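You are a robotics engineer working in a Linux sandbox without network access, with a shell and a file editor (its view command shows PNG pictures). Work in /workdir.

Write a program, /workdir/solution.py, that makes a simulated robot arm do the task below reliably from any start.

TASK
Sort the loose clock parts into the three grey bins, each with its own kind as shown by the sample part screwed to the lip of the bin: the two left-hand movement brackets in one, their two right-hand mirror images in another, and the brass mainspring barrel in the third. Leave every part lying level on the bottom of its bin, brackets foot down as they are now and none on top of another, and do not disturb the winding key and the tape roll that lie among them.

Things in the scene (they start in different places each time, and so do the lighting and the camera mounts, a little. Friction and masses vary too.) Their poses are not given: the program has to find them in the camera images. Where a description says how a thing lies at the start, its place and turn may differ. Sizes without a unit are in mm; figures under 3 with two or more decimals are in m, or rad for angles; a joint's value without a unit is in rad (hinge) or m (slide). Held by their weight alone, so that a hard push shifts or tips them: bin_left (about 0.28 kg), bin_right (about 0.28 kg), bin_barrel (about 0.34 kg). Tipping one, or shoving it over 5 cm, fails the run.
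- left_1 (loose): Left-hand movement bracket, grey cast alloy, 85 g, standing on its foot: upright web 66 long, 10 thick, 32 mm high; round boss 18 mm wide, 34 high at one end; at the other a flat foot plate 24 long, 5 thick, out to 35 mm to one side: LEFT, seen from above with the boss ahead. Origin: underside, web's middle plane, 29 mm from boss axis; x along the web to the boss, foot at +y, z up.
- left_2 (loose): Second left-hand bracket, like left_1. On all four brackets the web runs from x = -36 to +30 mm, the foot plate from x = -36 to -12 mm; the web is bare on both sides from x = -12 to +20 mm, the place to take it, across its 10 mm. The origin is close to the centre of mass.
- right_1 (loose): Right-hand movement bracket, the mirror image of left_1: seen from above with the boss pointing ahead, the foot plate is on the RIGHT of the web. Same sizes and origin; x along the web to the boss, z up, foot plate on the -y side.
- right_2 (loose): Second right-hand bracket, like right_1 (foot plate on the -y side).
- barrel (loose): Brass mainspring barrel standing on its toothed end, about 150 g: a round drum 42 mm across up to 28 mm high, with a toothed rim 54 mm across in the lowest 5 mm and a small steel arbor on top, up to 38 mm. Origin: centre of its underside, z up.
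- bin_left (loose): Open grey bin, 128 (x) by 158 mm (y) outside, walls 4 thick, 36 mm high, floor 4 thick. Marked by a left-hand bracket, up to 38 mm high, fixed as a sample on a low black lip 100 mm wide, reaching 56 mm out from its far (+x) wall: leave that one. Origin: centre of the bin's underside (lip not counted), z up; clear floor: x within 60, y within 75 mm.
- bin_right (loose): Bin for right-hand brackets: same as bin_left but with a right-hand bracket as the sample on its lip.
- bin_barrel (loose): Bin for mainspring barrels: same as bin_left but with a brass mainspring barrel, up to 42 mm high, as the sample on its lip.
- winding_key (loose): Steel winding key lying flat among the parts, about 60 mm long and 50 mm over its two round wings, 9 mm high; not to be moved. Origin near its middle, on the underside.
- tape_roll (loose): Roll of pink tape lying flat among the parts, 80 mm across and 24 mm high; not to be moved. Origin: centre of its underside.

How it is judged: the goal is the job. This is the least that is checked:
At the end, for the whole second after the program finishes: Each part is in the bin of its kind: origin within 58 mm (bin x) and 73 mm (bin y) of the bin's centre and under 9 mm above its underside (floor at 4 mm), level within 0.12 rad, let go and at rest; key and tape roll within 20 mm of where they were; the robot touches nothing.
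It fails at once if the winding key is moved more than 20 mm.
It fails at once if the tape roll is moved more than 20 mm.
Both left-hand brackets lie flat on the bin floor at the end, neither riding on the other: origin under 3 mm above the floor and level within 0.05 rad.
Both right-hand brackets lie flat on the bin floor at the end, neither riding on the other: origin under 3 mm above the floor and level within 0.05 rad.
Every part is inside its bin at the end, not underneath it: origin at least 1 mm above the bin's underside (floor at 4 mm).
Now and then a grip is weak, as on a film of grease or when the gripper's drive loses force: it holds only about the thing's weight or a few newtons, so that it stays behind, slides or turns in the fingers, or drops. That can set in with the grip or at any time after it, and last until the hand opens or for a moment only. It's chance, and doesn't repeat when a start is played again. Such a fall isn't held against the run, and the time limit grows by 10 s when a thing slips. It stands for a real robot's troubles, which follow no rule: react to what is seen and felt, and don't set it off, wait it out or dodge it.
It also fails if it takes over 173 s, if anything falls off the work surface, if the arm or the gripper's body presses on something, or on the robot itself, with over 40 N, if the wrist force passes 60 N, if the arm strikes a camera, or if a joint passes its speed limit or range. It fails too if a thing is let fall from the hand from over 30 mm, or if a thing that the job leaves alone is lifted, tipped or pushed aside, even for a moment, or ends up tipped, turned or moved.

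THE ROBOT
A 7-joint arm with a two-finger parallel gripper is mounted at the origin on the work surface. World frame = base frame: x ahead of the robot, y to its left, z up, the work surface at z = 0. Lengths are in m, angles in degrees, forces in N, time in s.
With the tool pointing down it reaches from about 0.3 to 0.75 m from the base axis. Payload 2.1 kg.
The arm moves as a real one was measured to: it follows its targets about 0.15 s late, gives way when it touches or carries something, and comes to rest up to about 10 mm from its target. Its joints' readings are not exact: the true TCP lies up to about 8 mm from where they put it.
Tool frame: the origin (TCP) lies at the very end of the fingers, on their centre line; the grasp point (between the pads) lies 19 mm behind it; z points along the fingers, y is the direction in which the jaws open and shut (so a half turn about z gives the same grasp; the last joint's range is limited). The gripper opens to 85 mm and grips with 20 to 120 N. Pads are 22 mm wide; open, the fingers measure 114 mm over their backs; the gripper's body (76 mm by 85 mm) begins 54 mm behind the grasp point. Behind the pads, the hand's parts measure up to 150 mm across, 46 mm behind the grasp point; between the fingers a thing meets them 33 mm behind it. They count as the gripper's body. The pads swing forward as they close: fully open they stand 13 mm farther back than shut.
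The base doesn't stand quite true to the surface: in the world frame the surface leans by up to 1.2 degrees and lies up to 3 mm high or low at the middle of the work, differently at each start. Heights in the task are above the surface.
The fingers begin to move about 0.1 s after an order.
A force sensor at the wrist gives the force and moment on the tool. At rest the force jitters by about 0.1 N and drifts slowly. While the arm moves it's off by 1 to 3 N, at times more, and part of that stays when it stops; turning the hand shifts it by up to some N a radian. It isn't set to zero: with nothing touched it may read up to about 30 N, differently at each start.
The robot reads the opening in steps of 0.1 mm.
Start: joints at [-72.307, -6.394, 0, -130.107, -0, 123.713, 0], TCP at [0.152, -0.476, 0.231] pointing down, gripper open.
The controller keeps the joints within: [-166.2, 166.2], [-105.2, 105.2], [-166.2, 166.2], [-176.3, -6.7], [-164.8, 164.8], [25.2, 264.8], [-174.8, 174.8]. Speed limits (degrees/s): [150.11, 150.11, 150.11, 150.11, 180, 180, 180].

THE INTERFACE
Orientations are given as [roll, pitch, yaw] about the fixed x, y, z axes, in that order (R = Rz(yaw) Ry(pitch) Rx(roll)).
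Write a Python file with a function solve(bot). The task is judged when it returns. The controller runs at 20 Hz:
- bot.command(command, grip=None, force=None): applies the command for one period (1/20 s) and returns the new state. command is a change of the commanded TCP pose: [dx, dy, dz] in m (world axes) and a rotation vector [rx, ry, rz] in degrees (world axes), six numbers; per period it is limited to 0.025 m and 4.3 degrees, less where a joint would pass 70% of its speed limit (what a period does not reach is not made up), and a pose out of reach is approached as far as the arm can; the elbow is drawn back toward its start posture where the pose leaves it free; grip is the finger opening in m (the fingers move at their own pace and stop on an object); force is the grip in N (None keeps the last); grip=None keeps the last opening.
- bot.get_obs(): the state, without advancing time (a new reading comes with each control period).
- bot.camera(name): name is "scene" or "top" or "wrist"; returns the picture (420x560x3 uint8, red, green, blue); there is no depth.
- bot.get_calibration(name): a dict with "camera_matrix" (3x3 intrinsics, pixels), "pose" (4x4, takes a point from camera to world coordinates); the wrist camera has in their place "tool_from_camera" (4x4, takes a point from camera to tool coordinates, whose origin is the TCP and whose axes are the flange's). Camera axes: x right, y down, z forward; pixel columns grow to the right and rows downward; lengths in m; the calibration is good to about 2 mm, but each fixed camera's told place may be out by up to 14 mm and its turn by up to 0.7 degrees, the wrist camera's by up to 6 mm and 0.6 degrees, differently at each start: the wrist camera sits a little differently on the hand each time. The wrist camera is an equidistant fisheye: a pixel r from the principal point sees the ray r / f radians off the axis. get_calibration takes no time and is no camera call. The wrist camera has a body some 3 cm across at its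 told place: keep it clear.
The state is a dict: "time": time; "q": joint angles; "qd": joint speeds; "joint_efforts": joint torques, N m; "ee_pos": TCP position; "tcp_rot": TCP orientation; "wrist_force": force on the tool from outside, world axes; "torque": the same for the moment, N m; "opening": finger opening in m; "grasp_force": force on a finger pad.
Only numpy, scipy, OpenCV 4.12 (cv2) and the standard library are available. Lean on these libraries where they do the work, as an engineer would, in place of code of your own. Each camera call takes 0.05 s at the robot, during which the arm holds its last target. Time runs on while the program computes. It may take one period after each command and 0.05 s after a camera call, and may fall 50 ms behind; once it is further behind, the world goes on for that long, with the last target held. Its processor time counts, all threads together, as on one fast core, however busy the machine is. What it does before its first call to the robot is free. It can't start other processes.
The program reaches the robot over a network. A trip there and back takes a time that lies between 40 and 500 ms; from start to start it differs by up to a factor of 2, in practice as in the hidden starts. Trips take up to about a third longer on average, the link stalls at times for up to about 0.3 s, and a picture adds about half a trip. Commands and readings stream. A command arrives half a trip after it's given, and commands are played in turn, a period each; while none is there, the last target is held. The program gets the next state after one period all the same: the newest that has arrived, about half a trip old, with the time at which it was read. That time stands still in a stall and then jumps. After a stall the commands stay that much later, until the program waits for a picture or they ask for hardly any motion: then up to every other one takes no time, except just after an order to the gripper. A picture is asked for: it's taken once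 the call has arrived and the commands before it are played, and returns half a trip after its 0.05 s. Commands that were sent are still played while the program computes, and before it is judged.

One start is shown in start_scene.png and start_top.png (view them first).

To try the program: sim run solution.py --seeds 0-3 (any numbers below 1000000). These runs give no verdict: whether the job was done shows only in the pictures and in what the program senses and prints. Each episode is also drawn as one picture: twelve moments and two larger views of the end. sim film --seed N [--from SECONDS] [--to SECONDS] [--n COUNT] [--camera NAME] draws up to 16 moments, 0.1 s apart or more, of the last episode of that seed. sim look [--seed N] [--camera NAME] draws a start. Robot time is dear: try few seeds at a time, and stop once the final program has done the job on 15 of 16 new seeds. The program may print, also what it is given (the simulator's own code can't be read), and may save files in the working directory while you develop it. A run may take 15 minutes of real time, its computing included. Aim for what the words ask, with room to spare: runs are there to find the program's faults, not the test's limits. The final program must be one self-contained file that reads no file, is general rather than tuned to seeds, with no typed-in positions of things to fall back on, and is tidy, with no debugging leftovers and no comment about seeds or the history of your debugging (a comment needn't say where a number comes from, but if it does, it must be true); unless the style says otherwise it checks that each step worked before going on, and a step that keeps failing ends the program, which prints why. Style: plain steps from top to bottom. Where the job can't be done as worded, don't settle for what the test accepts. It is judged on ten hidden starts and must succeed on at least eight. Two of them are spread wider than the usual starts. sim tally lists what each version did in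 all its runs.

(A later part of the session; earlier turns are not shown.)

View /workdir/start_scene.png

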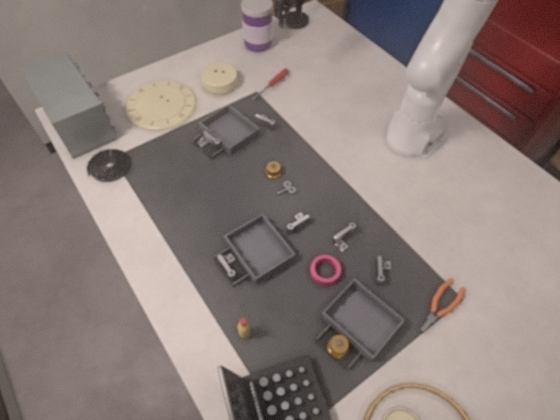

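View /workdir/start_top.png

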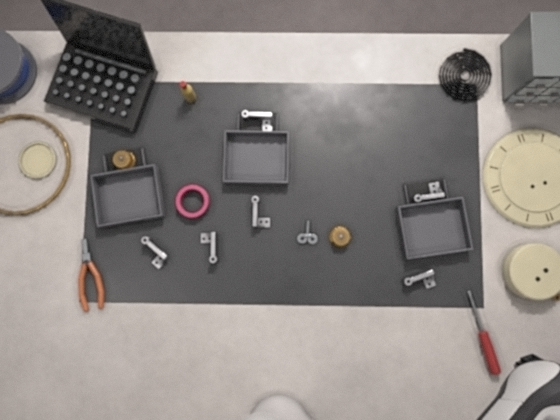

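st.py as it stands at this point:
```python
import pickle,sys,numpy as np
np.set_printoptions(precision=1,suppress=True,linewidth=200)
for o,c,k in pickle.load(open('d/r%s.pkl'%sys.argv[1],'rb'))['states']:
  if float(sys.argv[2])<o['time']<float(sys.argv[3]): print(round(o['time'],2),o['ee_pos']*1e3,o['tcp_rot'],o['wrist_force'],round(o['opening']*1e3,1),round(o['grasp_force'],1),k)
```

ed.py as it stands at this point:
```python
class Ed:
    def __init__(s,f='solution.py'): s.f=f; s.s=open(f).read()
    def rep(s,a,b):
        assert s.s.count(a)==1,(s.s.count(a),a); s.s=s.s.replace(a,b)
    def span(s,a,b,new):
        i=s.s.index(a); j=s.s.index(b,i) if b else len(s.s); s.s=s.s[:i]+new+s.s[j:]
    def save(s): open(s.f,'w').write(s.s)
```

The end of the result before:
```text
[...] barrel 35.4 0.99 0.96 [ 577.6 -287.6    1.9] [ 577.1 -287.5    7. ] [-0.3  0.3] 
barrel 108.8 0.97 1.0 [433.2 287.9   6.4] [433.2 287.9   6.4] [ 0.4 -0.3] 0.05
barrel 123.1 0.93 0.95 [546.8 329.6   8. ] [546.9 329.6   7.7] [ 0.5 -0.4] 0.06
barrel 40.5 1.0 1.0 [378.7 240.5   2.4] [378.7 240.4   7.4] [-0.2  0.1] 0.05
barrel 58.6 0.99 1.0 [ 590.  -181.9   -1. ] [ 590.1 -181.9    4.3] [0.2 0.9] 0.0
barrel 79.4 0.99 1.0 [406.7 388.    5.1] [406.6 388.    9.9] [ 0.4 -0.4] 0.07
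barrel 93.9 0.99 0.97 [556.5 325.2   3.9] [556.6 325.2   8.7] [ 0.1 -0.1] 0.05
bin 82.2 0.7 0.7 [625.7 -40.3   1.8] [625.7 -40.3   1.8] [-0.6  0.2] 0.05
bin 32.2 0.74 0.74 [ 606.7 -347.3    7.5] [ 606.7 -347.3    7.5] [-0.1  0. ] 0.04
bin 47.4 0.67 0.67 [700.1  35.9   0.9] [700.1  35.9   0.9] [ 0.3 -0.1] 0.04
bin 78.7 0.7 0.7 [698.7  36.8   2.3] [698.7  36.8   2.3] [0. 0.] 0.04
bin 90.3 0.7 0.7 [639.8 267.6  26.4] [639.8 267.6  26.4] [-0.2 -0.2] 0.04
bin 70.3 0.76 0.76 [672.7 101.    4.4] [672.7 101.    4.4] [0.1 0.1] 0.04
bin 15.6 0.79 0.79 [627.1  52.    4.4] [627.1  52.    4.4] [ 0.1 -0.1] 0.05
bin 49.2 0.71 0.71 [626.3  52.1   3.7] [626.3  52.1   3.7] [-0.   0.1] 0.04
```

```bash
cd /workdir; python3 st.py 404160 67.8 69.4 | cut -c1-120; cat solution.py; awk 'length>120' solution.py
```

```text
67.82 [509.  -80.2  16. ] [-179.6   -0.3  -62.3] [-1.7 16.6  4.8] 30.1 0.0 {}
67.87 [508.4 -80.1  15.9] [-179.6   -0.3  -62.3] [-1.9 16.7  4.6] 30.1 0.0 {}
67.92 [507.7 -80.1  15.9] [-179.7   -0.3  -62.3] [-1.7 16.6  4.6] 30.1 0.0 {}
67.97 [507.3 -80.   15.8] [-179.7   -0.2  -62.2] [-1.7 16.4  4.7] 30.1 0.0 {}
68.03 [506.8 -80.   15.7] [-179.7   -0.2  -62.2] [-1.5 16.6  4.7] 30.1 0.0 {}
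68.08 [506.3 -79.9  15.5] [-179.8   -0.2  -62.2] [-1.6 16.5  4.8] 30.1 0.0 {}
68.12 [506.1 -80.   15.4] [-179.8   -0.2  -62.2] [-1.7 16.6  4.5] 26.5 0.0 {'grip': 0.03}
68.17 [505.8 -79.9  15.2] [-179.8   -0.2  -62.2] [-1.7 16.5  4.7] 18.0 0.0 {}
68.22 [505.8 -79.8  15.3] [-179.8   -0.2  -62.2] [-1.6 16.5  4.8] 10.5 0.0 {}
68.28 [506.2 -79.8  16. ] [-179.8   -0.2  -62.2] [-1.7 16.8  4.4] 8.6 61.2 {}
68.32 [506.2 -79.8  16.2] [-179.7   -0.2  -62.2] [-1.7 16.5  4.3] 8.6 61.2 {}
68.38 [505.8 -79.7  16. ] [-179.8   -0.2  -62.1] [-1.6 16.5  3.9] 8.6 61.2 {}
68.42 [505.2 -79.7  15.7] [-179.8   -0.2  -62.1] [-1.6 16.3  3.8] 8.6 61.2 {}
68.47 [504.9 -79.7  15.5] [-179.8   -0.2  -62.1] [-1.8 16.4  3.7] 8.6 61.2 {}
68.53 [504.8 -79.7  15.5] [-179.8   -0.2  -62.1] [-1.6 16.6  4.9] 8.6 61.3 {}
68.58 [504.8 -79.7  15.5] [-179.8   -0.2  -62.1] [-1.5 16.4  4.6] 13.3 0.0 {}
68.62 [504.8 -79.7  15.5] [-179.8   -0.2  -62.1] [-1.5 16.5  4.8] 20.7 0.0 {}
68.67 [504.8 -79.7  15.5] [-179.8   -0.2  -62.1] [-1.6 16.5  4.7] 28.2 0.0 {}
68.72 [504.8 -79.7  15.5] [-179.8   -0.2  -62.1] [-1.6 16.6  4.8] 29.9 0.0 {}
68.78 [504.9 -79.8  15.5] [-179.8   -0.2  -62.1] [-1.6 16.5  4.7] 30.1 0.0 {'grip': 0.029925}
68.83 [504.9 -79.7  15.5] [-179.8   -0.2  -62.1] [-1.7 16.5  4.6] 30.1 0.0 {}
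68.88 [504.8 -79.7  15.5] [-179.8   -0.2  -62.1] [-1.7 16.5  4.7] 30.1 0.0 {}
68.92 [504.8 -79.7  15.5] [-179.8   -0.2  -62.1] [-1.6 16.5  4.7] 30.1 0.0 {}
68.97 [504.8 -79.7  15.5] [-179.8   -0.2  -62.1] [-1.6 16.6  4.7] 30.1 0.0 {}
69.03 [504.8 -79.7  15.5] [-179.8   -0.2  -62.1] [-1.6 16.6  4.7] 30.1 0.0 {}
69.08 [504.8 -79.7  15.5] [-179.8   -0.2  -62.1] [-1.6 16.6  4.7] 30.1 0.0 {}
69.12 [504.9 -79.7  15.5] [-179.8   -0.2  -62.1] [-1.6 16.5  4.8] 30.1 0.0 {}
69.17 [504.8 -79.7  15.5] [-179.8   -0.2  -62.1] [-1.5 16.6  4.6] 30.1 0.0 {}
69.22 [504.8 -79.7  15.5] [-179.8   -0.2  -62.1] [-1.5 16.5  4.7] 29.9 0.0 {}
69.28 [504.8 -79.7  15.5] [-179.8   -0.2  -62.1] [-1.7 16.5  4.6] 29.9 0.0 {}
69.33 [504.9 -79.6  15.5] [-179.8   -0.2  -62.1] [-1.6 16.6  4.5] 29.9 0.0 {}
69.38 [505.3 -79.7  15.9] [-179.8   -0.2  -62.1] [-1.5 16.8  4.2] 29.9 0.0 {}
"""Sort the clock parts into their bins.

The top camera finds the bins, their samples and the loose parts. The wrist camera, trued on
the gripper's own pads, measures each part and bin from close by. Parts are set down by touch
and looked at afterwards. Lengths are in m and yaws in degrees; the shapes are typed in mm.
"""
import itertools
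from dataclasses import dataclass

import cv2
import numpy as np
from scipy.ndimage import distance_transform_edt, map_coordinates
from scipy.optimize import least_squares
from scipy.spatial import KDTree
from scipy.spatial.transform import Rotation

cv2.setNumThreads(1)

MM = 0.001
PERIOD = 0.05
KINDS = {"left": 2, "right": 2, "barrel": 1}
FOOT_SIDE = {"left": 1, "right": -1}
BIN_FLOOR = 4 * MM
PARK = np.array([0.15, -0.32, 0.13])   # over bare table, out of the top camera's way
LOOK_HEIGHT = 90 * MM                  # of the fingertips above the surface
CLEAR_HEIGHT = 52 * MM                 # fingertips just above parts and bins
GRIP_HEIGHT = 12 * MM                  # fingertips above the part's underside
CARRY_HEIGHT = 60 * MM                 # the part's underside above the surface
GRIP_FORCE = 60
WRIST_RANGE = 158                      # hand yaw either side of the arm's heading
FINGERTIP_ROW = 255                    # the wrist picture is free of the gripper above this row
EASY_REACH = (0.31, 0.70)              # from the base axis
MAX_FAILURES = 6


class StepFailed(Exception):
    """A step's check did not pass."""


# ---------------------------------------------------------------- geometry

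def frame(position, yaw=0.0):
    pose = np.eye(4)
    pose[:3, :3] = Rotation.from_euler("z", yaw, degrees=True).as_matrix()
    pose[:3, 3] = position
    return pose


def apply(pose, points):
    return np.asarray(points) @ pose[:3, :3].T + pose[:3, 3]


def yaw_of(pose):
    return np.degrees(np.arctan2(pose[1, 0], pose[0, 0]))


def wrap(angle):
    return (angle + 180) % 360 - 180


def heading(position):
    return np.degrees(np.arctan2(position[1], position[0]))


def wrist_yaw(yaw, position):
    """The same yaw, counted within half a turn of the arm's heading at this position."""
    return heading(position) + wrap(yaw - heading(position))


def curve(start, end, bend, progress):
    s = progress[:, None]
    return start + s * (np.asarray(end) - start) + 4 * s * (1 - s) * bend


def path_length(points):
    return np.linalg.norm(np.diff(points, axis=0), axis=1).sum()


def patch(x0, x1, y0, y1):
    """Points that fill a level rectangle."""
    xs, ys = (np.linspace(a, b, int(abs(b - a) / 4) + 2) for a, b in ((x0, x1), (y0, y1)))
    return np.array(list(itertools.product(xs, ys, [0]))) * MM


def disc(x, radius):
    return np.array([(x + r * np.cos(a), r * np.sin(a), 0) for r in np.arange(radius, 0, -4)
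                     for a in np.linspace(0, 2 * np.pi, int(1.6 * r) + 2)]) * MM


def finger_footprint(opening):
    y = opening / MM / 2
    return np.vstack([patch(-11, 11, y, y + 15), patch(-11, 11, -y - 15, -y)])


FOOTPRINTS = {kind: np.vstack([patch(-36, 24, -5, 5), disc(29, 9), patch(-36, -12, 5 * side, 35 * side)])
              for kind, side in FOOT_SIDE.items()}
FOOTPRINTS["barrel"] = disc(0, 27)


# ---------------------------------------------------------------- edge models
# A model has a row per edge point: place, tangent, direction of the brighter side.

def line(a, b, bright, spacing=3):
    a, b = np.array(a, float), np.array(b, float)
    length = np.linalg.norm(b - a)
    return np.array([[*(p * MM), *((b - a) / length), *bright]
                     for p in np.linspace(a, b, max(2, round(length / spacing) + 1))])


def ring(centre, radius, bright_outward, count):
    rows = []
    for a in np.arange(count) * 2 * np.pi / count:
        out = np.array([np.cos(a), np.sin(a), 0])
        rows.append([*((centre + radius * out) * MM), -out[1], out[0], 0, *(bright_outward * out)])
    return np.array(rows)


def bracket_model(side):
    """The flat tops of web, boss and foot, inside their chamfers."""
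    boss = ring((29, 0, 34), 8.7, -1, 14)
    return np.vstack([
        line((-33, 4.5, 32), (17, 4.5, 32), (0, -1, 0), 4),
        line((-33, -4.5, 32), (17, -4.5, 32), (0, 1, 0), 4),
        line((-36, -3, 32), (-36, 3, 32), (1, 0, 0)),
        boss[boss[:, 0] > 22 * MM],
        ring((29, 0, 34), 4.5, 1, 8),
        ring((-22, 27, 5), 3.7, 1, 6),
        line((-12, 15, 5), (-12, 33, 5), (-1, 0, 0)),
        line((-34, 35, 5), (-14, 35, 5), (0, -1, 0)),
        line((-36, 27, 5), (-36, 33, 5), (1, 0, 0)),
    ]) * np.tile([1, side, 1], 3)


def barrel_model():
    """Where the brass colour ends: at the teeth, and at the arbor, which shows that it is right way up."""
    return np.vstack([ring((0, 0, 5), 26.4, -1, 48), ring((0, 0, 33), 4.5, 1, 28)])


def bin_model():
    """Both edges of the rim."""
    edges = []
    for s in (1, -1):
        for inset, way in ((0, -s), (4, s)):
            x, y = s * (64 - inset), s * (79 - inset)
            edges.append(line((x, -70, 36), (x, 70, 36), (way, 0, 0), 10))
            edges.append(line((-55, y, 36), (55, y, 36), (0, way, 0), 10))
    return np.vstack(edges)


def pad_model():
    """The pads of the fully open gripper, in the tool frame."""
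    edges = [line((11, 42.5, -19), (11, 42.5, -40), (1, 0, 0), 2)]
    for s in (1, -1):
        y = s * 42.5
        edges += [line((-7, y, -13), (7, y, -13), (0, -s, 0), 1.2),
                  line((-10, y + s, -14.2), (-10, y + 5 * s, -14.2), (-1, 0, 0), 0.7)]
    return np.vstack(edges)


MODELS = {"left": bracket_model(1), "right": bracket_model(-1), "barrel": barrel_model()}
BIN = bin_model()
PADS = pad_model()


# ---------------------------------------------------------------- pictures

class View:
    """A picture and the camera that took it."""

    def __init__(self, picture, matrix, pose, fisheye):
        self.matrix, self.pose, self.fisheye = matrix, pose, fisheye
        rgb = cv2.GaussianBlur(picture.astype(np.float32), (0, 0), 0.6)
        self.rgb = rgb
        self.grey = rgb.mean(axis=2) / 120
        brass = (rgb[..., :2].min(axis=2) - rgb[..., 2]) / (rgb[..., 0] + 30)
        self.brass = cv2.GaussianBlur(brass, (0, 0), 1.5) if fisheye else brass   # smooths the teeth

    def project(self, points):
        p = (points - self.pose[:3, 3]) @ self.pose[:3, :3]
        scale = 1 / p[..., 2]
        if self.fisheye:
            r = np.hypot(p[..., 0], p[..., 1]) + 1e-9
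            scale = np.arctan2(r, p[..., 2]) / r
        return p[..., :2] * scale[..., None] * np.diag(self.matrix)[:2] + self.matrix[:2, 2]

    def rectify(self, image, xs, ys, z):
        """The image as it falls on a level plane; rows run along x, columns along y."""
        x, y = np.meshgrid(xs, ys, indexing="ij")
        uv = self.project(np.dstack([x, y, np.full_like(x, z)])).astype(np.float32)
        return cv2.remap(image, uv, None, cv2.INTER_LINEAR, borderMode=cv2.BORDER_REPLICATE)


class Search:
    """How well upright models match an image at each place and yaw of a level grid."""

    DIRECTIONS = 16

    def __init__(self, view, image, centre, reach, step):
        self.view, self.image, self.z, self.step = view, image, centre[2], step
        self.xs, self.ys = (c + np.arange(-round(r / step), round(r / step) + 1) * step
                            for c, r in zip(centre, np.broadcast_to(reach, 2)))
        self.border = round(0.105 / step)
        self.layers = {}

    def layer(self, height):
        """Edge strength for each direction on the plane at this height."""
        if height not in self.layers:
            xs, ys = (a[0] + np.arange(-self.border, len(a) + self.border) * self.step
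                      for a in (self.xs, self.ys))
            flat = self.view.rectify(self.image, xs, ys, self.z + height)
            flat = cv2.GaussianBlur(flat, (0, 0), 0.6)
            gx = cv2.Sobel(flat, cv2.CV_32F, 0, 1, scale=1 / 8)
            gy = cv2.Sobel(flat, cv2.CV_32F, 1, 0, scale=1 / 8)
            norm = np.sqrt(gx * gx + gy * gy + 0.03 ** 2)
            gx, gy = gx / norm, gy / norm
            self.layers[height] = [cv2.addWeighted(gx, np.cos(a), gy, np.sin(a), 0)
                                   for a in np.arange(self.DIRECTIONS) * 2 * np.pi / self.DIRECTIONS]
        return self.layers[height]

    def match(self, model, yaws):
        """The best score (1 is perfect) and its yaw at each place."""
        n, m = len(self.xs), len(self.ys)
        best, best_yaw = np.full((n, m), -1, np.float32), np.zeros((n, m), np.float32)
        for yaw in yaws:
            turn = frame((0, 0, 0), yaw)
            cells = np.rint(apply(turn, model[:, :3])[:, :2] / self.step).astype(int) + self.border
            bright = apply(turn, model[:, 6:])
            ways = np.rint(np.arctan2(bright[:, 1], bright[:, 0]) * self.DIRECTIONS / (2 * np.pi))
            total = np.zeros((n, m), np.float32)
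            for (i, j), way, height in zip(cells, ways.astype(int), model[:, 2]):
                total += self.layer(height)[way][i:i + n, j:j + m]
            total /= len(model)
            best_yaw[total > best] = yaw
            np.maximum(best, total, out=best)
        return best, best_yaw

    def peak(self, match, allowed=True):
        """The score and pose of the best allowed place of a match."""
        score = np.where(allowed, match[0], -1)
        i, j = np.unravel_index(score.argmax(), score.shape)
        return float(score[i, j]), frame((self.xs[i], self.ys[j], self.z), match[1][i, j])

    def local(self, pose):
        """The grid's x and y in the frame of a pose."""
        dx, dy = self.xs[:, None] - pose[0, 3], self.ys[None, :] - pose[1, 3]
        return dx * pose[0, 0] + dy * pose[1, 0], dx * pose[0, 1] + dy * pose[1, 1]


def fit(view, image, model, start, spread, ranges=(5, 3, 2)):
    """Pull a model onto the picture's edges. spread: how far the start may be off, along its
    axes (m) and about them (rad). Returns the pose and the share of edge points confirmed."""
    def pose_at(x):
        change = frame(x[:3] * spread[:3])
        change[:3, :3] = Rotation.from_rotvec(x[3:] * spread[3:]).as_matrix()
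        return start @ change

    def misfit(x):
        uv = view.project(apply(pose_at(x), model[found, :3]))
        return np.r_[((uv - edges[found]) * normal[found]).sum(axis=1), 0.5 * x]

    spread, x = np.array(spread, float), np.zeros(6)
    for reach in ranges:
        uv, along, toward = (view.project(apply(pose_at(x), model[:, :3] + MM * d))
                             for d in (0, model[:, 3:6], model[:, 6:]))
        normal = (along - uv)[:, ::-1] * [1, -1]
        normal *= np.sign((normal * (toward - uv)).sum(axis=1, keepdims=True) + 1e-9)
        normal /= np.linalg.norm(normal, axis=1, keepdims=True)
        offsets = np.arange(-reach - 1, reach + 1.1, 0.25)
        samples = uv[:, None] + offsets[None, :, None] * normal[:, None]
        profile = map_coordinates(image, [samples[..., 1], samples[..., 0]], order=1, mode="nearest")
        slope = profile[:, 8:] - profile[:, :-8]
        at = slope.argmax(axis=1)
        found = (slope.max(axis=1) > 0.04) & (at > 0) & (at < slope.shape[1] - 1)
        edges = uv + offsets[at + 4, None] * normal
        x = least_squares(misfit, x, loss="soft_l1", f_scale=0.5, ftol=1e-4).x
    return pose_at(x), np.sum(np.abs(misfit(x)[:-6]) < 1.2) / len(model)


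def locate(view, image, model, guess, reach, turn):
    """Find a thing near a guessed pose in a wrist picture. Returns its pose and the fit's support."""
    uv = view.project(apply(guess, model[:, :3]))
    seen = model[(uv > 3).all(axis=1) & (uv < (556, FINGERTIP_ROW)).all(axis=1)]
    if len(seen) < 0.25 * len(model):
        return guess, 0.0
    yaws = yaw_of(guess) + np.arange(-turn, turn + 1, 2)
    peaks = []
    for dz in (-8, -4, 0, 4, 8):
        search = Search(view, image, guess[:3, 3] + (0, 0, dz * MM), reach, 1.5 * MM)
        peaks.append(search.peak(search.match(seen, yaws)))
    start = max(peaks, key=lambda peak: peak[0])[1]
    return fit(view, image, seen, start, (0.005, 0.005, 0.005, 0.01, 0.01, 0.05), (3, 2, 2))


# ---------------------------------------------------------------- the overhead survey

@dataclass(eq=False)
class Part:
    kind: str
    mapped: np.ndarray          # pose on the top camera's map
    in_bin: np.ndarray = None   # pose in its bin's frame, once it has been seen lying there

    @property
    def is_sorted(self):
        return self.in_bin is not None
< truncated lines 337-490 >
...st(bend):
            points = curve(self.position, position, bend, np.linspace(0, 1, 40))
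            radii = np.hypot(points[:, 0], points[:, 1])
            outside = np.maximum(nearest - radii, radii - farthest).clip(0).max()
            over_things = np.clip(1.5 - room(points) / 0.04, 0, 1).mean() if room else 0
            return path_length(points) * (1 + 3 * over_things) + 50 * outside

        bends = [k * np.array([-way[1], way[0], 0]) for k in np.linspace(-0.4, 0.4, 17)]
        self.move(position, yaw, min(bends, key=cost))

    def rise(self, z):
        if z > self.position[2]:
            self.move((*self.position[:2], z))

    def settle(self, tolerance=1.5 * MM):
        self.wait(0.3)
        for _ in range(40):
            error = self.error()
            if np.linalg.norm(error[:3]) < tolerance and np.abs(error[3:]).max() < 1:
                return
            self.tick(trimmed=1)
        if np.linalg.norm(self.error()[:3]) > 5 * MM:
            raise StepFailed("the arm does not reach its target")

    def lower(self, z, threshold, beyond=0.0):
        """Go straight down to z, slowly at the end, and up to `beyond` farther.
        Returns True if it stopped on touching something."""
        force, speed, end = self.state["wrist_force"][2], 0, z - beyond
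        for _ in range(140):
            if self.state["wrist_force"][2] - force > threshold:
                self.position = np.r_[self.position[:2], self.state["ee_pos"][2]]
                return True
            if self.state["ee_pos"][2] - end < 2 * MM:
                return False
            speed = min(speed + 0.01, np.clip(2 * (self.position[2] - z), 0.018, 0.05))
            self.position = np.r_[self.position[:2], max(end, self.position[2] - speed * PERIOD)]
            self.tick(trimmed=np.array([1, 1, self.position[2] == end, 1, 1, 1]))
        raise StepFailed("the hand does not get down")

    def open(self, opening):
        self.held_width = None
        self.tick(grip=opening)
        for _ in range(50):
            if abs(self.state["opening"] - opening) < 3 * MM:
                return
            self.tick()
        raise StepFailed("the fingers do not open")

    def close(self):
        """Close the fingers and return the opening at which they stop."""
        self.tick(grip=0, force=GRIP_FORCE)
        for _ in range(50):
            if self.state["grasp_force"] > 1 or self.state["opening"] < 2 * MM:
                break
            self.tick()
        self.wait(0.25)
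        return self.state["opening"]

    def look(self):
        """A wrist picture, taken once the hand is still."""
        self.wait(0.3)
        for _ in range(20):
            if np.abs(self.state["qd"]).max() < 1:
                break
            self.tick()
        picture = self.bot.camera("wrist")
        self.state = self.bot.get_obs()
        return View(picture, self.lens, self.pose() @ self.mount, True)


# ---------------------------------------------------------------- planning

@dataclass
class Grip:
    width: float      # of the part between the pads
    approach: float   # opening on the way down
    release: float    # opening to let go
    along: float      # place on the part's x axis


GRIPS = dict.fromkeys(FOOT_SIDE, Grip(10 * MM, 30 * MM, 26 * MM, 2 * MM))
GRIPS["barrel"] = Grip(42 * MM, 62 * MM, 60 * MM, 0)


def room_to_walls(points):
    """Distance from points in a bin's frame to its walls; negative outside."""
    return np.minimum(0.060 - abs(points[..., 0]), 0.075 - abs(points[..., 1]))


def room_to_parts(points, parts):
    """Distance from points in a bin's frame to the parts that lie in it; infinite beyond 15 mm."""
    room = np.full(points.shape[:-1], np.inf)
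    for part, pose in parts.items():
        tree = KDTree(apply(pose, FOOTPRINTS[part.kind])[:, :2])
        room = np.minimum(room, tree.query(points[..., :2], distance_upper_bound=15 * MM)[0])
    return room


def plan_barrel(arm, table, part):
    """The hand's turn on the barrel, jaws where there is room, and its spot in the middle of its bin."""
    room, fingers = table.room_around(part), finger_footprint(GRIPS["barrel"].approach)
    at, bin_pose = part.mapped[:3, 3], table.bins["barrel"]

    def merit(yaw):
        return min(room(apply(frame(at, yaw), fingers)).min() / MM, 20) - 0.01 * abs(yaw - arm.yaw)

    yaw = max(heading(at) + np.arange(-90, 91, 10), key=merit)
    return yaw - yaw_of(part.mapped), frame((0, 0, BIN_FLOOR), yaw_of(part.mapped) - yaw_of(bin_pose))


def plan_bracket(arm, table, part, others):
    """The hand's turn on a bracket and its spot in the bin, or None if there is no room. Brackets go
    side by side, feet outward, as far as the bin's other contents and the wrist's range allow."""
    grip, bin_pose = GRIPS[part.kind], table.bins[part.kind]
    shape = np.vstack([FOOTPRINTS[part.kind][::2], finger_footprint(grip.release)[::2] + (grip.along, 0, 0)])
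    places = np.array(list(itertools.product((-12, 0, 12), range(-46, 47, 4), [0]))) * MM
    at, options = part.mapped[:3, 3], []
    for yaw in range(-180, 180, 15):
        points = places[:, None] + apply(frame((0, 0, 0), yaw), shape)
        room = np.minimum(room_to_walls(points), room_to_parts(points, others)).min(axis=1)
        lane = (0, 22 * MM * FOOT_SIDE[part.kind] * (1 if abs(yaw) < 90 else -1), 0)
        costs = (-np.minimum(room / MM, 11) + 0.1 * np.linalg.norm(places - lane, axis=1) / MM
                 + 0.1 * abs(wrap(2 * yaw)) / 2)
        spot = frame(places[costs.argmin()] + (0, 0, BIN_FLOOR), yaw)
        for turn in (0, 180):
            take = wrist_yaw(yaw_of(part.mapped) + turn, at)
            put = wrist_yaw(yaw_of(bin_pose) + yaw + turn, bin_pose[:3, 3])
            if max(abs(take - heading(at)), abs(put - heading(bin_pose[:3, 3]))) < WRIST_RANGE:
                cost = costs.min() + 0.005 * (abs(take - arm.yaw) + 2 * abs(put - take))
                options.append((cost, room[costs.argmin()], turn, spot))
    _, room, turn, spot = min(options, key=lambda option: option[0])
    return (turn, spot) if room > 3 * MM else None


# ---------------------------------------------------------------- the steps

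def survey(bot):
    for tries_left in (2, 1, 0):
        calibration = bot.get_calibration("top")
        try:
            return Table(View(bot.camera("top"), calibration["camera_matrix"], calibration["pose"], False))
        except StepFailed:
            if not tries_left:
                raise


def true_wrist_camera(arm):
    """Correct the wrist camera's told place by where it sees the open pads against the table."""
    for aside in (0, 0.04, -0.04):
        arm.move(PARK + (-abs(aside), aside, 0))
        view = arm.look()
        view.pose = arm.mount
        search = Search(view, view.grey, (0, 0, 0), 12 * MM, MM)
        start = search.peak(search.match(PADS[PADS[:, 5] == 0], [0]))[1]
        offset, support = fit(view, view.grey, PADS, start, (0.005, 0.005, 0.005, 0, 0, 0.005), (6, 4, 2))
        if support > 0.75 and np.linalg.norm(offset[:3, 3]) < 12 * MM:
            arm.mount = np.linalg.inv(offset) @ arm.mount
            return
    raise StepFailed("the wrist camera cannot make out the gripper's pads")


def measure_part(arm, kind, guess, yaw):
    """Look straight down on a part, reach permitting, and once more from aside if that is unclear."""
    for aside in (0, 20 * MM):
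        for ahead in np.linspace(-arm.mount[0, 3], 30 * MM, 5):
            position = apply(frame(guess[:3, 3], yaw), (ahead, arm.mount[1, 3] + aside, LOOK_HEIGHT))
            if EASY_REACH[0] < np.hypot(*position[:2]) < EASY_REACH[1]:
                break
        arm.travel(position, yaw)
        view = arm.look()
        image, turn = (view.brass, 0) if kind == "barrel" else (view.grey, 8)
        pose, support = locate(view, image, MODELS[kind], guess, 35 * MM, turn)
        if support > 0.75:
            return pose, view
    raise StepFailed(f"no upright {kind} part where one was expected")


def measure_bin(arm, view, guess):
    """Fit the bin's rim in this view, or else in one from higher up."""
    pose, support = locate(view, view.grey, BIN, guess, 20 * MM, 4)
    if support < 0.5:
        arm.rise(arm.position[2] + 40 * MM)
        view = arm.look()
        pose, support = locate(view, view.grey, BIN, guess, 30 * MM, 6)
    if support < 0.4:
        raise StepFailed("the bin's rim cannot be made out")
    return pose


def is_seated(kind, in_bin, others):
    """Whether a part with this pose in its bin's frame lies level on the floor, on no wall or other part."""
    outline = apply(in_bin, FOOTPRINTS[kind])
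    return (room_to_walls(outline).min() > -2 * MM and room_to_parts(outline, others).min() > 2.5 * MM
            and abs(in_bin[2, 3] - BIN_FLOOR) < 10 * MM and in_bin[2, 2] > np.cos(0.08))


def hand_pose(part_pose, grip, turn):
    """Where the fingertips go, and the hand's yaw, to hold a part that stands at this pose."""
    position = apply(frame(part_pose[:3, 3], yaw_of(part_pose)), (grip.along, 0, GRIP_HEIGHT))
    return position, wrist_yaw(yaw_of(part_pose) + turn, position)


def pick(arm, pose, grip, turn):
    position, yaw = hand_pose(pose, grip, turn)
    arm.move(position + (0, 0, CLEAR_HEIGHT - GRIP_HEIGHT), yaw)
    arm.settle(3 * MM)
    if arm.lower(position[2], 7):
        raise StepFailed("the fingers met something on the way down")
    arm.settle(3 * MM)
    width = arm.close()
    if abs(width - grip.width) > 3 * MM:
        arm.open(grip.approach)
        raise StepFailed(f"the fingers closed to {width / MM:.1f} mm, not {grip.width / MM:.0f} mm")
    arm.held_width = grip.width
    arm.rise(position[2] + CARRY_HEIGHT)


def set_down(arm, pose, grip, turn):
    position, yaw = hand_pose(pose, grip, turn)
    arm.move((*position[:2], arm.position[2]), yaw)
    arm.settle(3 * MM)
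    arm.lower(position[2], 4, beyond=9 * MM)
    if arm.state["ee_pos"][2] - position[2] > 25 * MM:
        raise StepFailed("the part met something well above the floor")
    arm.wait(0.2)
    arm.open(grip.release)
    arm.wait(0.1)
    arm.rise(position[2] + CLEAR_HEIGHT)


def put_back(arm, pose, grip, turn):
    position, yaw = hand_pose(pose, grip, turn)
    arm.rise(position[2] + CARRY_HEIGHT)
    arm.travel((*position[:2], arm.position[2]), yaw)
    set_down(arm, pose, grip, turn)


def sort_part(arm, table, part, shift):
    """Bring one part into its bin. shift, kept up to date here, leads from the map to the arm's frame."""
    kind, grip = part.kind, GRIPS[part.kind]

    # Choose how to hold it and where to lay it.
    others = table.contents(kind)
    fell_in = others.pop(part, None) is not None
    plan = plan_barrel(arm, table, part) if kind == "barrel" else plan_bracket(arm, table, part, others)
    if plan is None:
        raise StepFailed(f"no room left in the {kind} bin")
    turn, spot = plan

    # Measure it from close by.
    arm.open(grip.approach)
    guess = frame(shift) @ part.mapped
    pose, view = measure_part(arm, kind, guess, hand_pose(guess, grip, turn)[1])
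    shift[:] = pose[:3, 3] - part.mapped[:3, 3]
    bin_pose = frame(shift) @ table.bins[kind]

    # A part that has fallen into its own bin stays if it lies well and is not in the next one's way.
    if fell_in:
        bin_pose = measure_bin(arm, view, bin_pose)
        in_bin = np.linalg.inv(bin_pose) @ pose
        is_last = len(others) == KINDS[kind] - 1
        if is_seated(kind, in_bin, others) and (is_last or plan_bracket(arm, table, part, {part: in_bin})):
            part.in_bin = in_bin
            return

    # Pick it up, carry it over its spot, measure the bin and set it down.
    room = table.room_around(part)
    try:
        pick(arm, pose, grip, turn)
        if arm.state["grasp_force"] < GRIP_FORCE / 3:
            raise StepFailed("the grip has gone weak")
        position, yaw = hand_pose(bin_pose @ spot, grip, turn)
        arm.travel(position + (0, 0, CARRY_HEIGHT), yaw, lambda points: room(points - shift))
        bin_pose = measure_bin(arm, arm.look(), bin_pose)
        set_down(arm, bin_pose @ spot, grip, turn)
    except StepFailed:
        if arm.held_width:
            put_back(arm, pose, grip, turn)
        raise

    # See that it lies as it should.
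    pose, view = measure_part(arm, kind, bin_pose @ spot, arm.yaw)
    in_bin = np.linalg.inv(measure_bin(arm, view, bin_pose)) @ pose
    if not is_seated(kind, in_bin, others):
        raise StepFailed("the part does not lie flat and free in its bin")
    part.in_bin, part.mapped = in_bin, table.bins[kind] @ in_bin


def next_part(arm, table):
    """The nearest unsorted part; any that has fallen into a bin comes first."""
    loose = [part for part in table.parts if not part.is_sorted]
    if not loose:
        raise StepFailed("a part is not to be seen standing upright anywhere")
    fallen = [part for kind in KINDS for part in table.contents(kind) if part in loose]
    return min(fallen or loose, key=lambda part: np.linalg.norm(part.mapped[:3, 3] - arm.position))


def survey_again(bot, arm, old):
    """Clear the top camera's view and map the table anew; sorted parts that lie unmoved stay sorted."""
    arm.open(max(arm.state["opening"], GRIPS["left"].release))
    arm.rise(PARK[2])
    park = PARK * (1, 1 if arm.position[1] < 0 else -1, 1)
    arm.travel(park, heading(park) + np.clip(arm.yaw - heading(arm.position), -120, 120))
    arm.wait(0.3)
    table = survey(bot)
    for before in [part for part in old.parts if part.is_sorted]:
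        expected = table.bins[before.kind] @ before.in_bin
        outline = np.zeros((1, 3)) if before.kind == "barrel" else FOOTPRINTS[before.kind]
        same_kind = [part for part in table.parts if part.kind == before.kind]
        for part in same_kind:
            if np.abs(apply(part.mapped, outline) - apply(expected, outline))[:, :2].max() < 10 * MM:
                part.in_bin = before.in_bin
                break
        else:
            if len(same_kind) < KINDS[before.kind]:
                table.parts.append(Part(before.kind, expected))
    return table


def solve(bot):
    arm, shift, failures = Arm(bot), np.zeros(3), 0
    try:
        table = survey(bot)
        true_wrist_camera(arm)
        while sum(part.is_sorted for part in table.parts) < sum(KINDS.values()):
            try:
                part = next_part(arm, table)
                sort_part(arm, table, part, shift)
                print(f"{arm.state['time']:5.1f} s  {part.kind} part lies in its bin")
            except StepFailed as why:
                failures += 1
                if failures == MAX_FAILURES or arm.held_width:
                    raise
                print(f"{arm.state['time']:5.1f} s  {why}; looking again")
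                table = survey_again(bot, arm, table)
        print("All parts are sorted.")
    except StepFailed as why:
        print(f"Stopped after {max(failures, 1)} failed step(s): {why}.")
```

```bash
cd /workdir; python3 - <<'E'
from ed import Ed
e=Ed()
e.rep('''    yaw = max(heading(at) + np.arange(-90, 91, 10), key=merit)
    return yaw - yaw_of(part.mapped), frame((0, 0, BIN_FLOOR), yaw_of(part.mapped) - yaw_of(bin_pose))
''','''    take = max(heading(at) + np.arange(-90, 91, 10), key=merit)
    put = np.clip(take, heading(bin_pose[:3, 3]) - 120, heading(bin_pose[:3, 3]) + 120)
    turn = take - yaw_of(part.mapped)
    return turn, frame((0, 0, BIN_FLOOR), put - turn - yaw_of(bin_pose))
''')
e.span("    def settle(","    def lower(",'''    def come_to_rest(self):
        self.wait(0.3)
        for _ in range(20):
            if np.abs(self.state["qd"]).max() < 1:
                break
            self.tick()

    def settle(self):
        self.come_to_rest()
        for _ in range(40):
            error = self.error()
            if np.linalg.norm(error[:3]) < 3 * MM and np.abs(error[3:]).max() < 1:
                return
            self.tick(trimmed=1)
        if np.linalg.norm(self.error()[:3]) > 5 * MM:
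            raise StepFailed("the arm does not reach its target")

''')
e.rep('''still."""
        self.wait(0.3)
        for _ in range(20):
            if np.abs(self.state["qd"]).max() < 1:
                break
            self.tick()
''','''still."""
        self.come_to_rest()
''')
e.s=e.s.replace("arm.settle(3 * MM)","arm.settle()")
e.rep("    arm.wait(0.3)\n    table","    arm.come_to_rest()\n    table")
e.rep("spread, ranges=(5, 3, 2))","spread, ranges)")
e.rep('''(rad). Returns the pose and the share of edge points confirmed."""''','''(rad). ranges: how many pixels to look for edges in each round.
    Returns the pose and the share of edge points confirmed."""''')
e.rep('''        rgb = cv2.GaussianBlur(picture.astype(np.float32), (0, 0), 0.6)
        self.rgb = rgb
''','''        self.rgb = rgb = cv2.GaussianBlur(picture.astype(np.float32), (0, 0), 0.6)
''')
e.rep('print(f"Stopped after {max(failures, 1)} failed step(s): {why}.")','print(f"Stopped: {why}.")')
e.save()
E
sed -n 337,470p solution.py; sim run solution.py --seeds 100-107 | tee final1.txt
```

```text
            lip = (x > 0.064) & (x < 0.12) & (abs(y) < 0.03)
            poses.append(pose)
            samples.append({kind: grid.peak(matches[kind], lip)[0] for kind in KINDS})
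        kinds = max(itertools.permutations(KINDS),
                    key=lambda order: sum(sample[kind] for sample, kind in zip(samples, order)))
        if min(sample[kind] for sample, kind in zip(samples, kinds)) < 0.5:
            raise StepFailed("the samples on the bins cannot be made out")
        return dict(zip(kinds, poses))

    def find_parts(self, matches, allowed):
        for pose in self.bins.values():
            x, y = self.grid.local(pose)
            allowed = allowed & ~((x > 0.06) & (x < 0.125) & (abs(y) < 0.05))
        parts, wanted = [], dict(KINDS)
        while any(wanted.values()):
            score, pose, kind = max(((*self.grid.peak(matches[kind], allowed), kind)
                                     for kind in KINDS if wanted[kind]), key=lambda peak: peak[0])
            if score < 0.66:
                break
            parts.append(Part(kind, pose))
            wanted[kind] -= 1
            x, y = self.grid.local(pose)
            allowed = allowed & ((abs(x) > 0.035) | (abs(y) > 0.016))
        return parts

    def find_clutter(self, view):
        """Where something stands out from the mat in colour or brightness, and the bins' walls."""
        rgb = view.rectify(view.rgb, self.grid.xs, self.grid.ys, 15 * MM)
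        mat = cv2.medianBlur(rgb.astype(np.uint8), 61)
        clutter = (rgb > 1.25 * mat + 5).any(axis=2) | (np.ptp(rgb, axis=2) > 35)
        for pose in self.bins.values():
            x, y = map(abs, self.grid.local(pose))
            clutter = np.where((x < 0.064) & (y < 0.079), clutter | (x > 0.058) | (y > 0.073), clutter)
        return clutter

    def contents(self, kind):
        """The parts within the walls of this kind's bin, each with its pose in the bin's frame."""
        to_bin = np.linalg.inv(self.bins[kind])
        poses = {part: part.in_bin if part.kind == kind and part.is_sorted else to_bin @ part.mapped
                 for part in self.parts}
        return {part: pose for part, pose in poses.items() if room_to_walls(pose[:3, 3]) > 0}

    def room_around(self, part):
        """A function that gives the distance from map points to the nearest other thing."""
        own = np.hypot(*self.grid.local(part.mapped)) < 36 * MM
        room = distance_transform_edt(~self.clutter | own) * self.grid.step
        corner = self.grid.xs[0], self.grid.ys[0]
        return lambda points: map_coordinates(room, ((points[:, :2] - corner) / self.grid.step).T,
                                              order=1, mode="nearest")


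# ---------------------------------------------------------------- the arm

class Arm:
    """Moves the downward-pointing hand, trimming away the error with which the arm comes to rest."""

    def __init__(self, bot):
        self.bot, self.state = bot, bot.get_obs()
        self.position, self.yaw = np.array(self.state["ee_pos"]), self.state["tcp_rot"][2]
        self.trim = np.zeros(6)
        self.sent = self.position.copy(), self.attitude()
        self.last_reading = self.state["time"]
        self.held_width = None
        calibration = bot.get_calibration("wrist")
        self.lens, self.mount = calibration["camera_matrix"], calibration["tool_from_camera"]

    def attitude(self):
        return Rotation.from_euler("xyz", (180, 0, self.yaw), degrees=True)

    def pose(self):
        pose = frame(self.state["ee_pos"])
        pose[:3, :3] = Rotation.from_euler("xyz", self.state["tcp_rot"], degrees=True).as_matrix()
        return pose

    def error(self):
        pose = self.pose()
        turn = self.attitude() * Rotation.from_matrix(pose[:3, :3]).inv()
        return np.r_[self.position - pose[:3, 3], turn.as_rotvec(degrees=True)]

    def tick(self, trimmed=0, **gripper):
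        """One control period; trimmed marks the axes whose error is being worked off."""
        limit = np.repeat([20 * MM, 4], 3)
        if self.state["time"] > self.last_reading:   # the same reading repeats while the link stalls
            self.trim = np.clip(self.trim + 0.1 * self.error() * trimmed, -limit, limit)
        self.last_reading = self.state["time"]
        position = self.position + self.trim[:3]
        attitude = Rotation.from_rotvec(self.trim[3:], degrees=True) * self.attitude()
        change = np.r_[position - self.sent[0], (attitude * self.sent[1].inv()).as_rotvec(degrees=True)]
        self.sent = position, attitude
        self.state = self.bot.command(change, **gripper)
        if self.held_width and self.state["opening"] < 0.5 * self.held_width:
            self.held_width = None
            raise StepFailed("the part slipped out of the fingers")

    def wait(self, seconds):
        for _ in range(round(seconds / PERIOD)):
            self.tick()

    def move(self, position, yaw=None, bend=0):
        """A smooth move, bowed by `bend` at its middle, given up if the hand meets something."""
        start, start_yaw, trim = self.position, self.yaw, self.trim
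        turn = 0 if yaw is None else yaw - start_yaw
        length = path_length(curve(start, position, bend, np.linspace(0, 1, 12)))
        seconds = max(length / 0.22, np.sqrt(length / 0.12), abs(turn) / 52,
                      abs(turn - heading(position) + heading(start)) / 70, 0.3)
        progress = (1 - np.cos(np.linspace(0, np.pi, int(seconds / PERIOD) + 2)[1:])) / 2
        force = self.state["wrist_force"]
        for i, (s, point) in enumerate(zip(progress, curve(start, position, bend, progress))):
            self.position, self.yaw = point, start_yaw + s * turn
            self.trim = trim * max(0, 1 - (i + 1) / 6)
            self.tick()
            if np.linalg.norm(self.state["wrist_force"] - force) > 20:
                self.position = np.array(self.state["ee_pos"])
                raise StepFailed("the hand met something on its way")

    def travel(self, position, yaw, room=None):
        """A move that stays within easy reach and, given `room`, passes over as few things as it can."""
        way = np.asarray(position) - self.position
        ends = np.hypot(*self.position[:2]), np.hypot(*position[:2])
        nearest, farthest = min(EASY_REACH[0], *ends), max(EASY_REACH[1], *ends)

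        def cost(bend):
            points = curve(self.position, position, bend, np.linspace(0, 1, 40))
            radii = np.hypot(points[:, 0], points[:, 1])
            outside = np.maximum(nearest - radii, radii - farthest).clip(0).max()
            over_things = np.clip(1.5 - room(points) / 0.04, 0, 1).mean() if room else 0
            return path_length(points) * (1 + 3 * over_things) + 50 * outside

        bends = [k * np.array([-way[1], way[0], 0]) for k in np.linspace(-0.4, 0.4, 17)]
        self.move(position, yaw, min(bends, key=cost))

    def rise(self, z):
        if z > self.position[2]:
            self.move((*self.position[:2], z))
seed 100: ran (98.19 s, 1.85 s of it while the program computed)
  peaks (forces smoothed over 0.04 s; joint_speed as a share of its limit): {'wrist_N': 8.58, 'joint_speed': 0.48}
  printed:
     22.2 s  barrel part lies in its bin
     40.1 s  left part lies in its bin
     58.1 s  right part lies in its bin
     79.0 s  right part lies in its bin
     96.7 s  left part lies in its bin
    All parts are sorted.
seed 101: ran (119.59 s, 3.35 s of it while the program computed)
  peaks (forces smoothed over 0.04 s; joint_speed as a share of its limit): {'wrist_N': 7.67, 'joint_speed': 0.4}
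  printed:
     23.5 s  left part lies in its bin
     47.7 s  left part lies in its bin
     62.8 s  right part lies in its bin
     73.5 s  the part slipped out of the fingers; looking again
    100.0 s  right part lies in its bin
    118.2 s  barrel part lies in its bin
    All parts are sorted.
seed 102: ran (96.85 s, 1.86 s of it while the program computed)
  peaks (forces smoothed over 0.04 s; joint_speed as a share of its limit): {'wrist_N': 7.17, 'joint_speed': 0.58}
  printed:
     21.0 s  left part lies in its bin
     40.6 s  barrel part lies in its bin
     57.4 s  left part lies in its bin
     72.7 s  right part lies in its bin
     95.4 s  right part lies in its bin
    All parts are sorted.
seed 103: ran (109.23 s, 1.82 s of it while the program computed)
  peaks (forces smoothed over 0.04 s; joint_speed as a share of its limit): {'wrist_N': 7.97, 'joint_speed': 0.56}
  printed:
     26.3 s  right part lies in its bin
     46.3 s  left part lies in its bin
     69.4 s  right part lies in its bin
     88.7 s  left part lies in its bin
    107.8 s  barrel part lies in its bin
    All parts are sorted.
seed 104: ran (96.11 s, 2.24 s of it while the program computed)
  peaks (forces smoothed over 0.04 s; joint_speed as a share of its limit): {'wrist_N': 8.9, 'joint_speed': 0.68}
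  printed:
     20.5 s  barrel part lies in its bin
     40.1 s  left part lies in its bin
     56.7 s  right part lies in its bin
     73.3 s  right part lies in its bin
     94.7 s  left part lies in its bin
    All parts are sorted.
seed 105: ran (97.8 s, 1.72 s of it while the program computed)
  peaks (forces smoothed over 0.04 s; joint_speed as a share of its limit): {'wrist_N': 8.61, 'joint_speed': 0.42}
  printed:
     21.8 s  barrel part lies in its bin
     43.0 s  right part lies in its bin
     61.3 s  left part lies in its bin
     76.8 s  left part lies in its bin
     96.3 s  right part lies in its bin
    All parts are sorted.
seed 106: ran (99.09 s, 1.72 s of it while the program computed)
  peaks (forces smoothed over 0.04 s; joint_speed as a share of its limit): {'wrist_N': 8.04, 'joint_speed': 0.44}
  printed:
     21.3 s  left part lies in its bin
     40.1 s  right part lies in its bin
     61.7 s  left part lies in its bin
     77.0 s  barrel part lies in its bin
     97.7 s  right part lies in its bin
    All parts are sorted.
seed 107: ran (101.62 s, 1.97 s of it while the program computed)
  peaks (forces smoothed over 0.04 s; joint_speed as a share of its limit): {'wrist_N': 7.15, 'joint_speed': 0.45}
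  printed:
     23.3 s  left part lies in its bin
     42.1 s  left part lies in its bin
     59.8 s  barrel part lies in its bin
     78.3 s  right part lies in its bin
    100.2 s  right part lies in its bin
    All parts are sorted.
seed 100 drawn, picture: /workdir/pics/film_33_100.png
seed 101 drawn, picture: /workdir/pics/film_33_101.png
seed 102 drawn, picture: /workdir/pics/film_33_102.png
seed 103 drawn, picture: /workdir/pics/film_33_103.png
seed 104 drawn, picture: /workdir/pics/film_33_104.png
seed 105 drawn, picture: /workdir/pics/film_33_105.png
seed 106 drawn, picture: /workdir/pics/film_33_106.png
seed 107 drawn, picture: /workdir/pics/film_33_107.png
8 run
```

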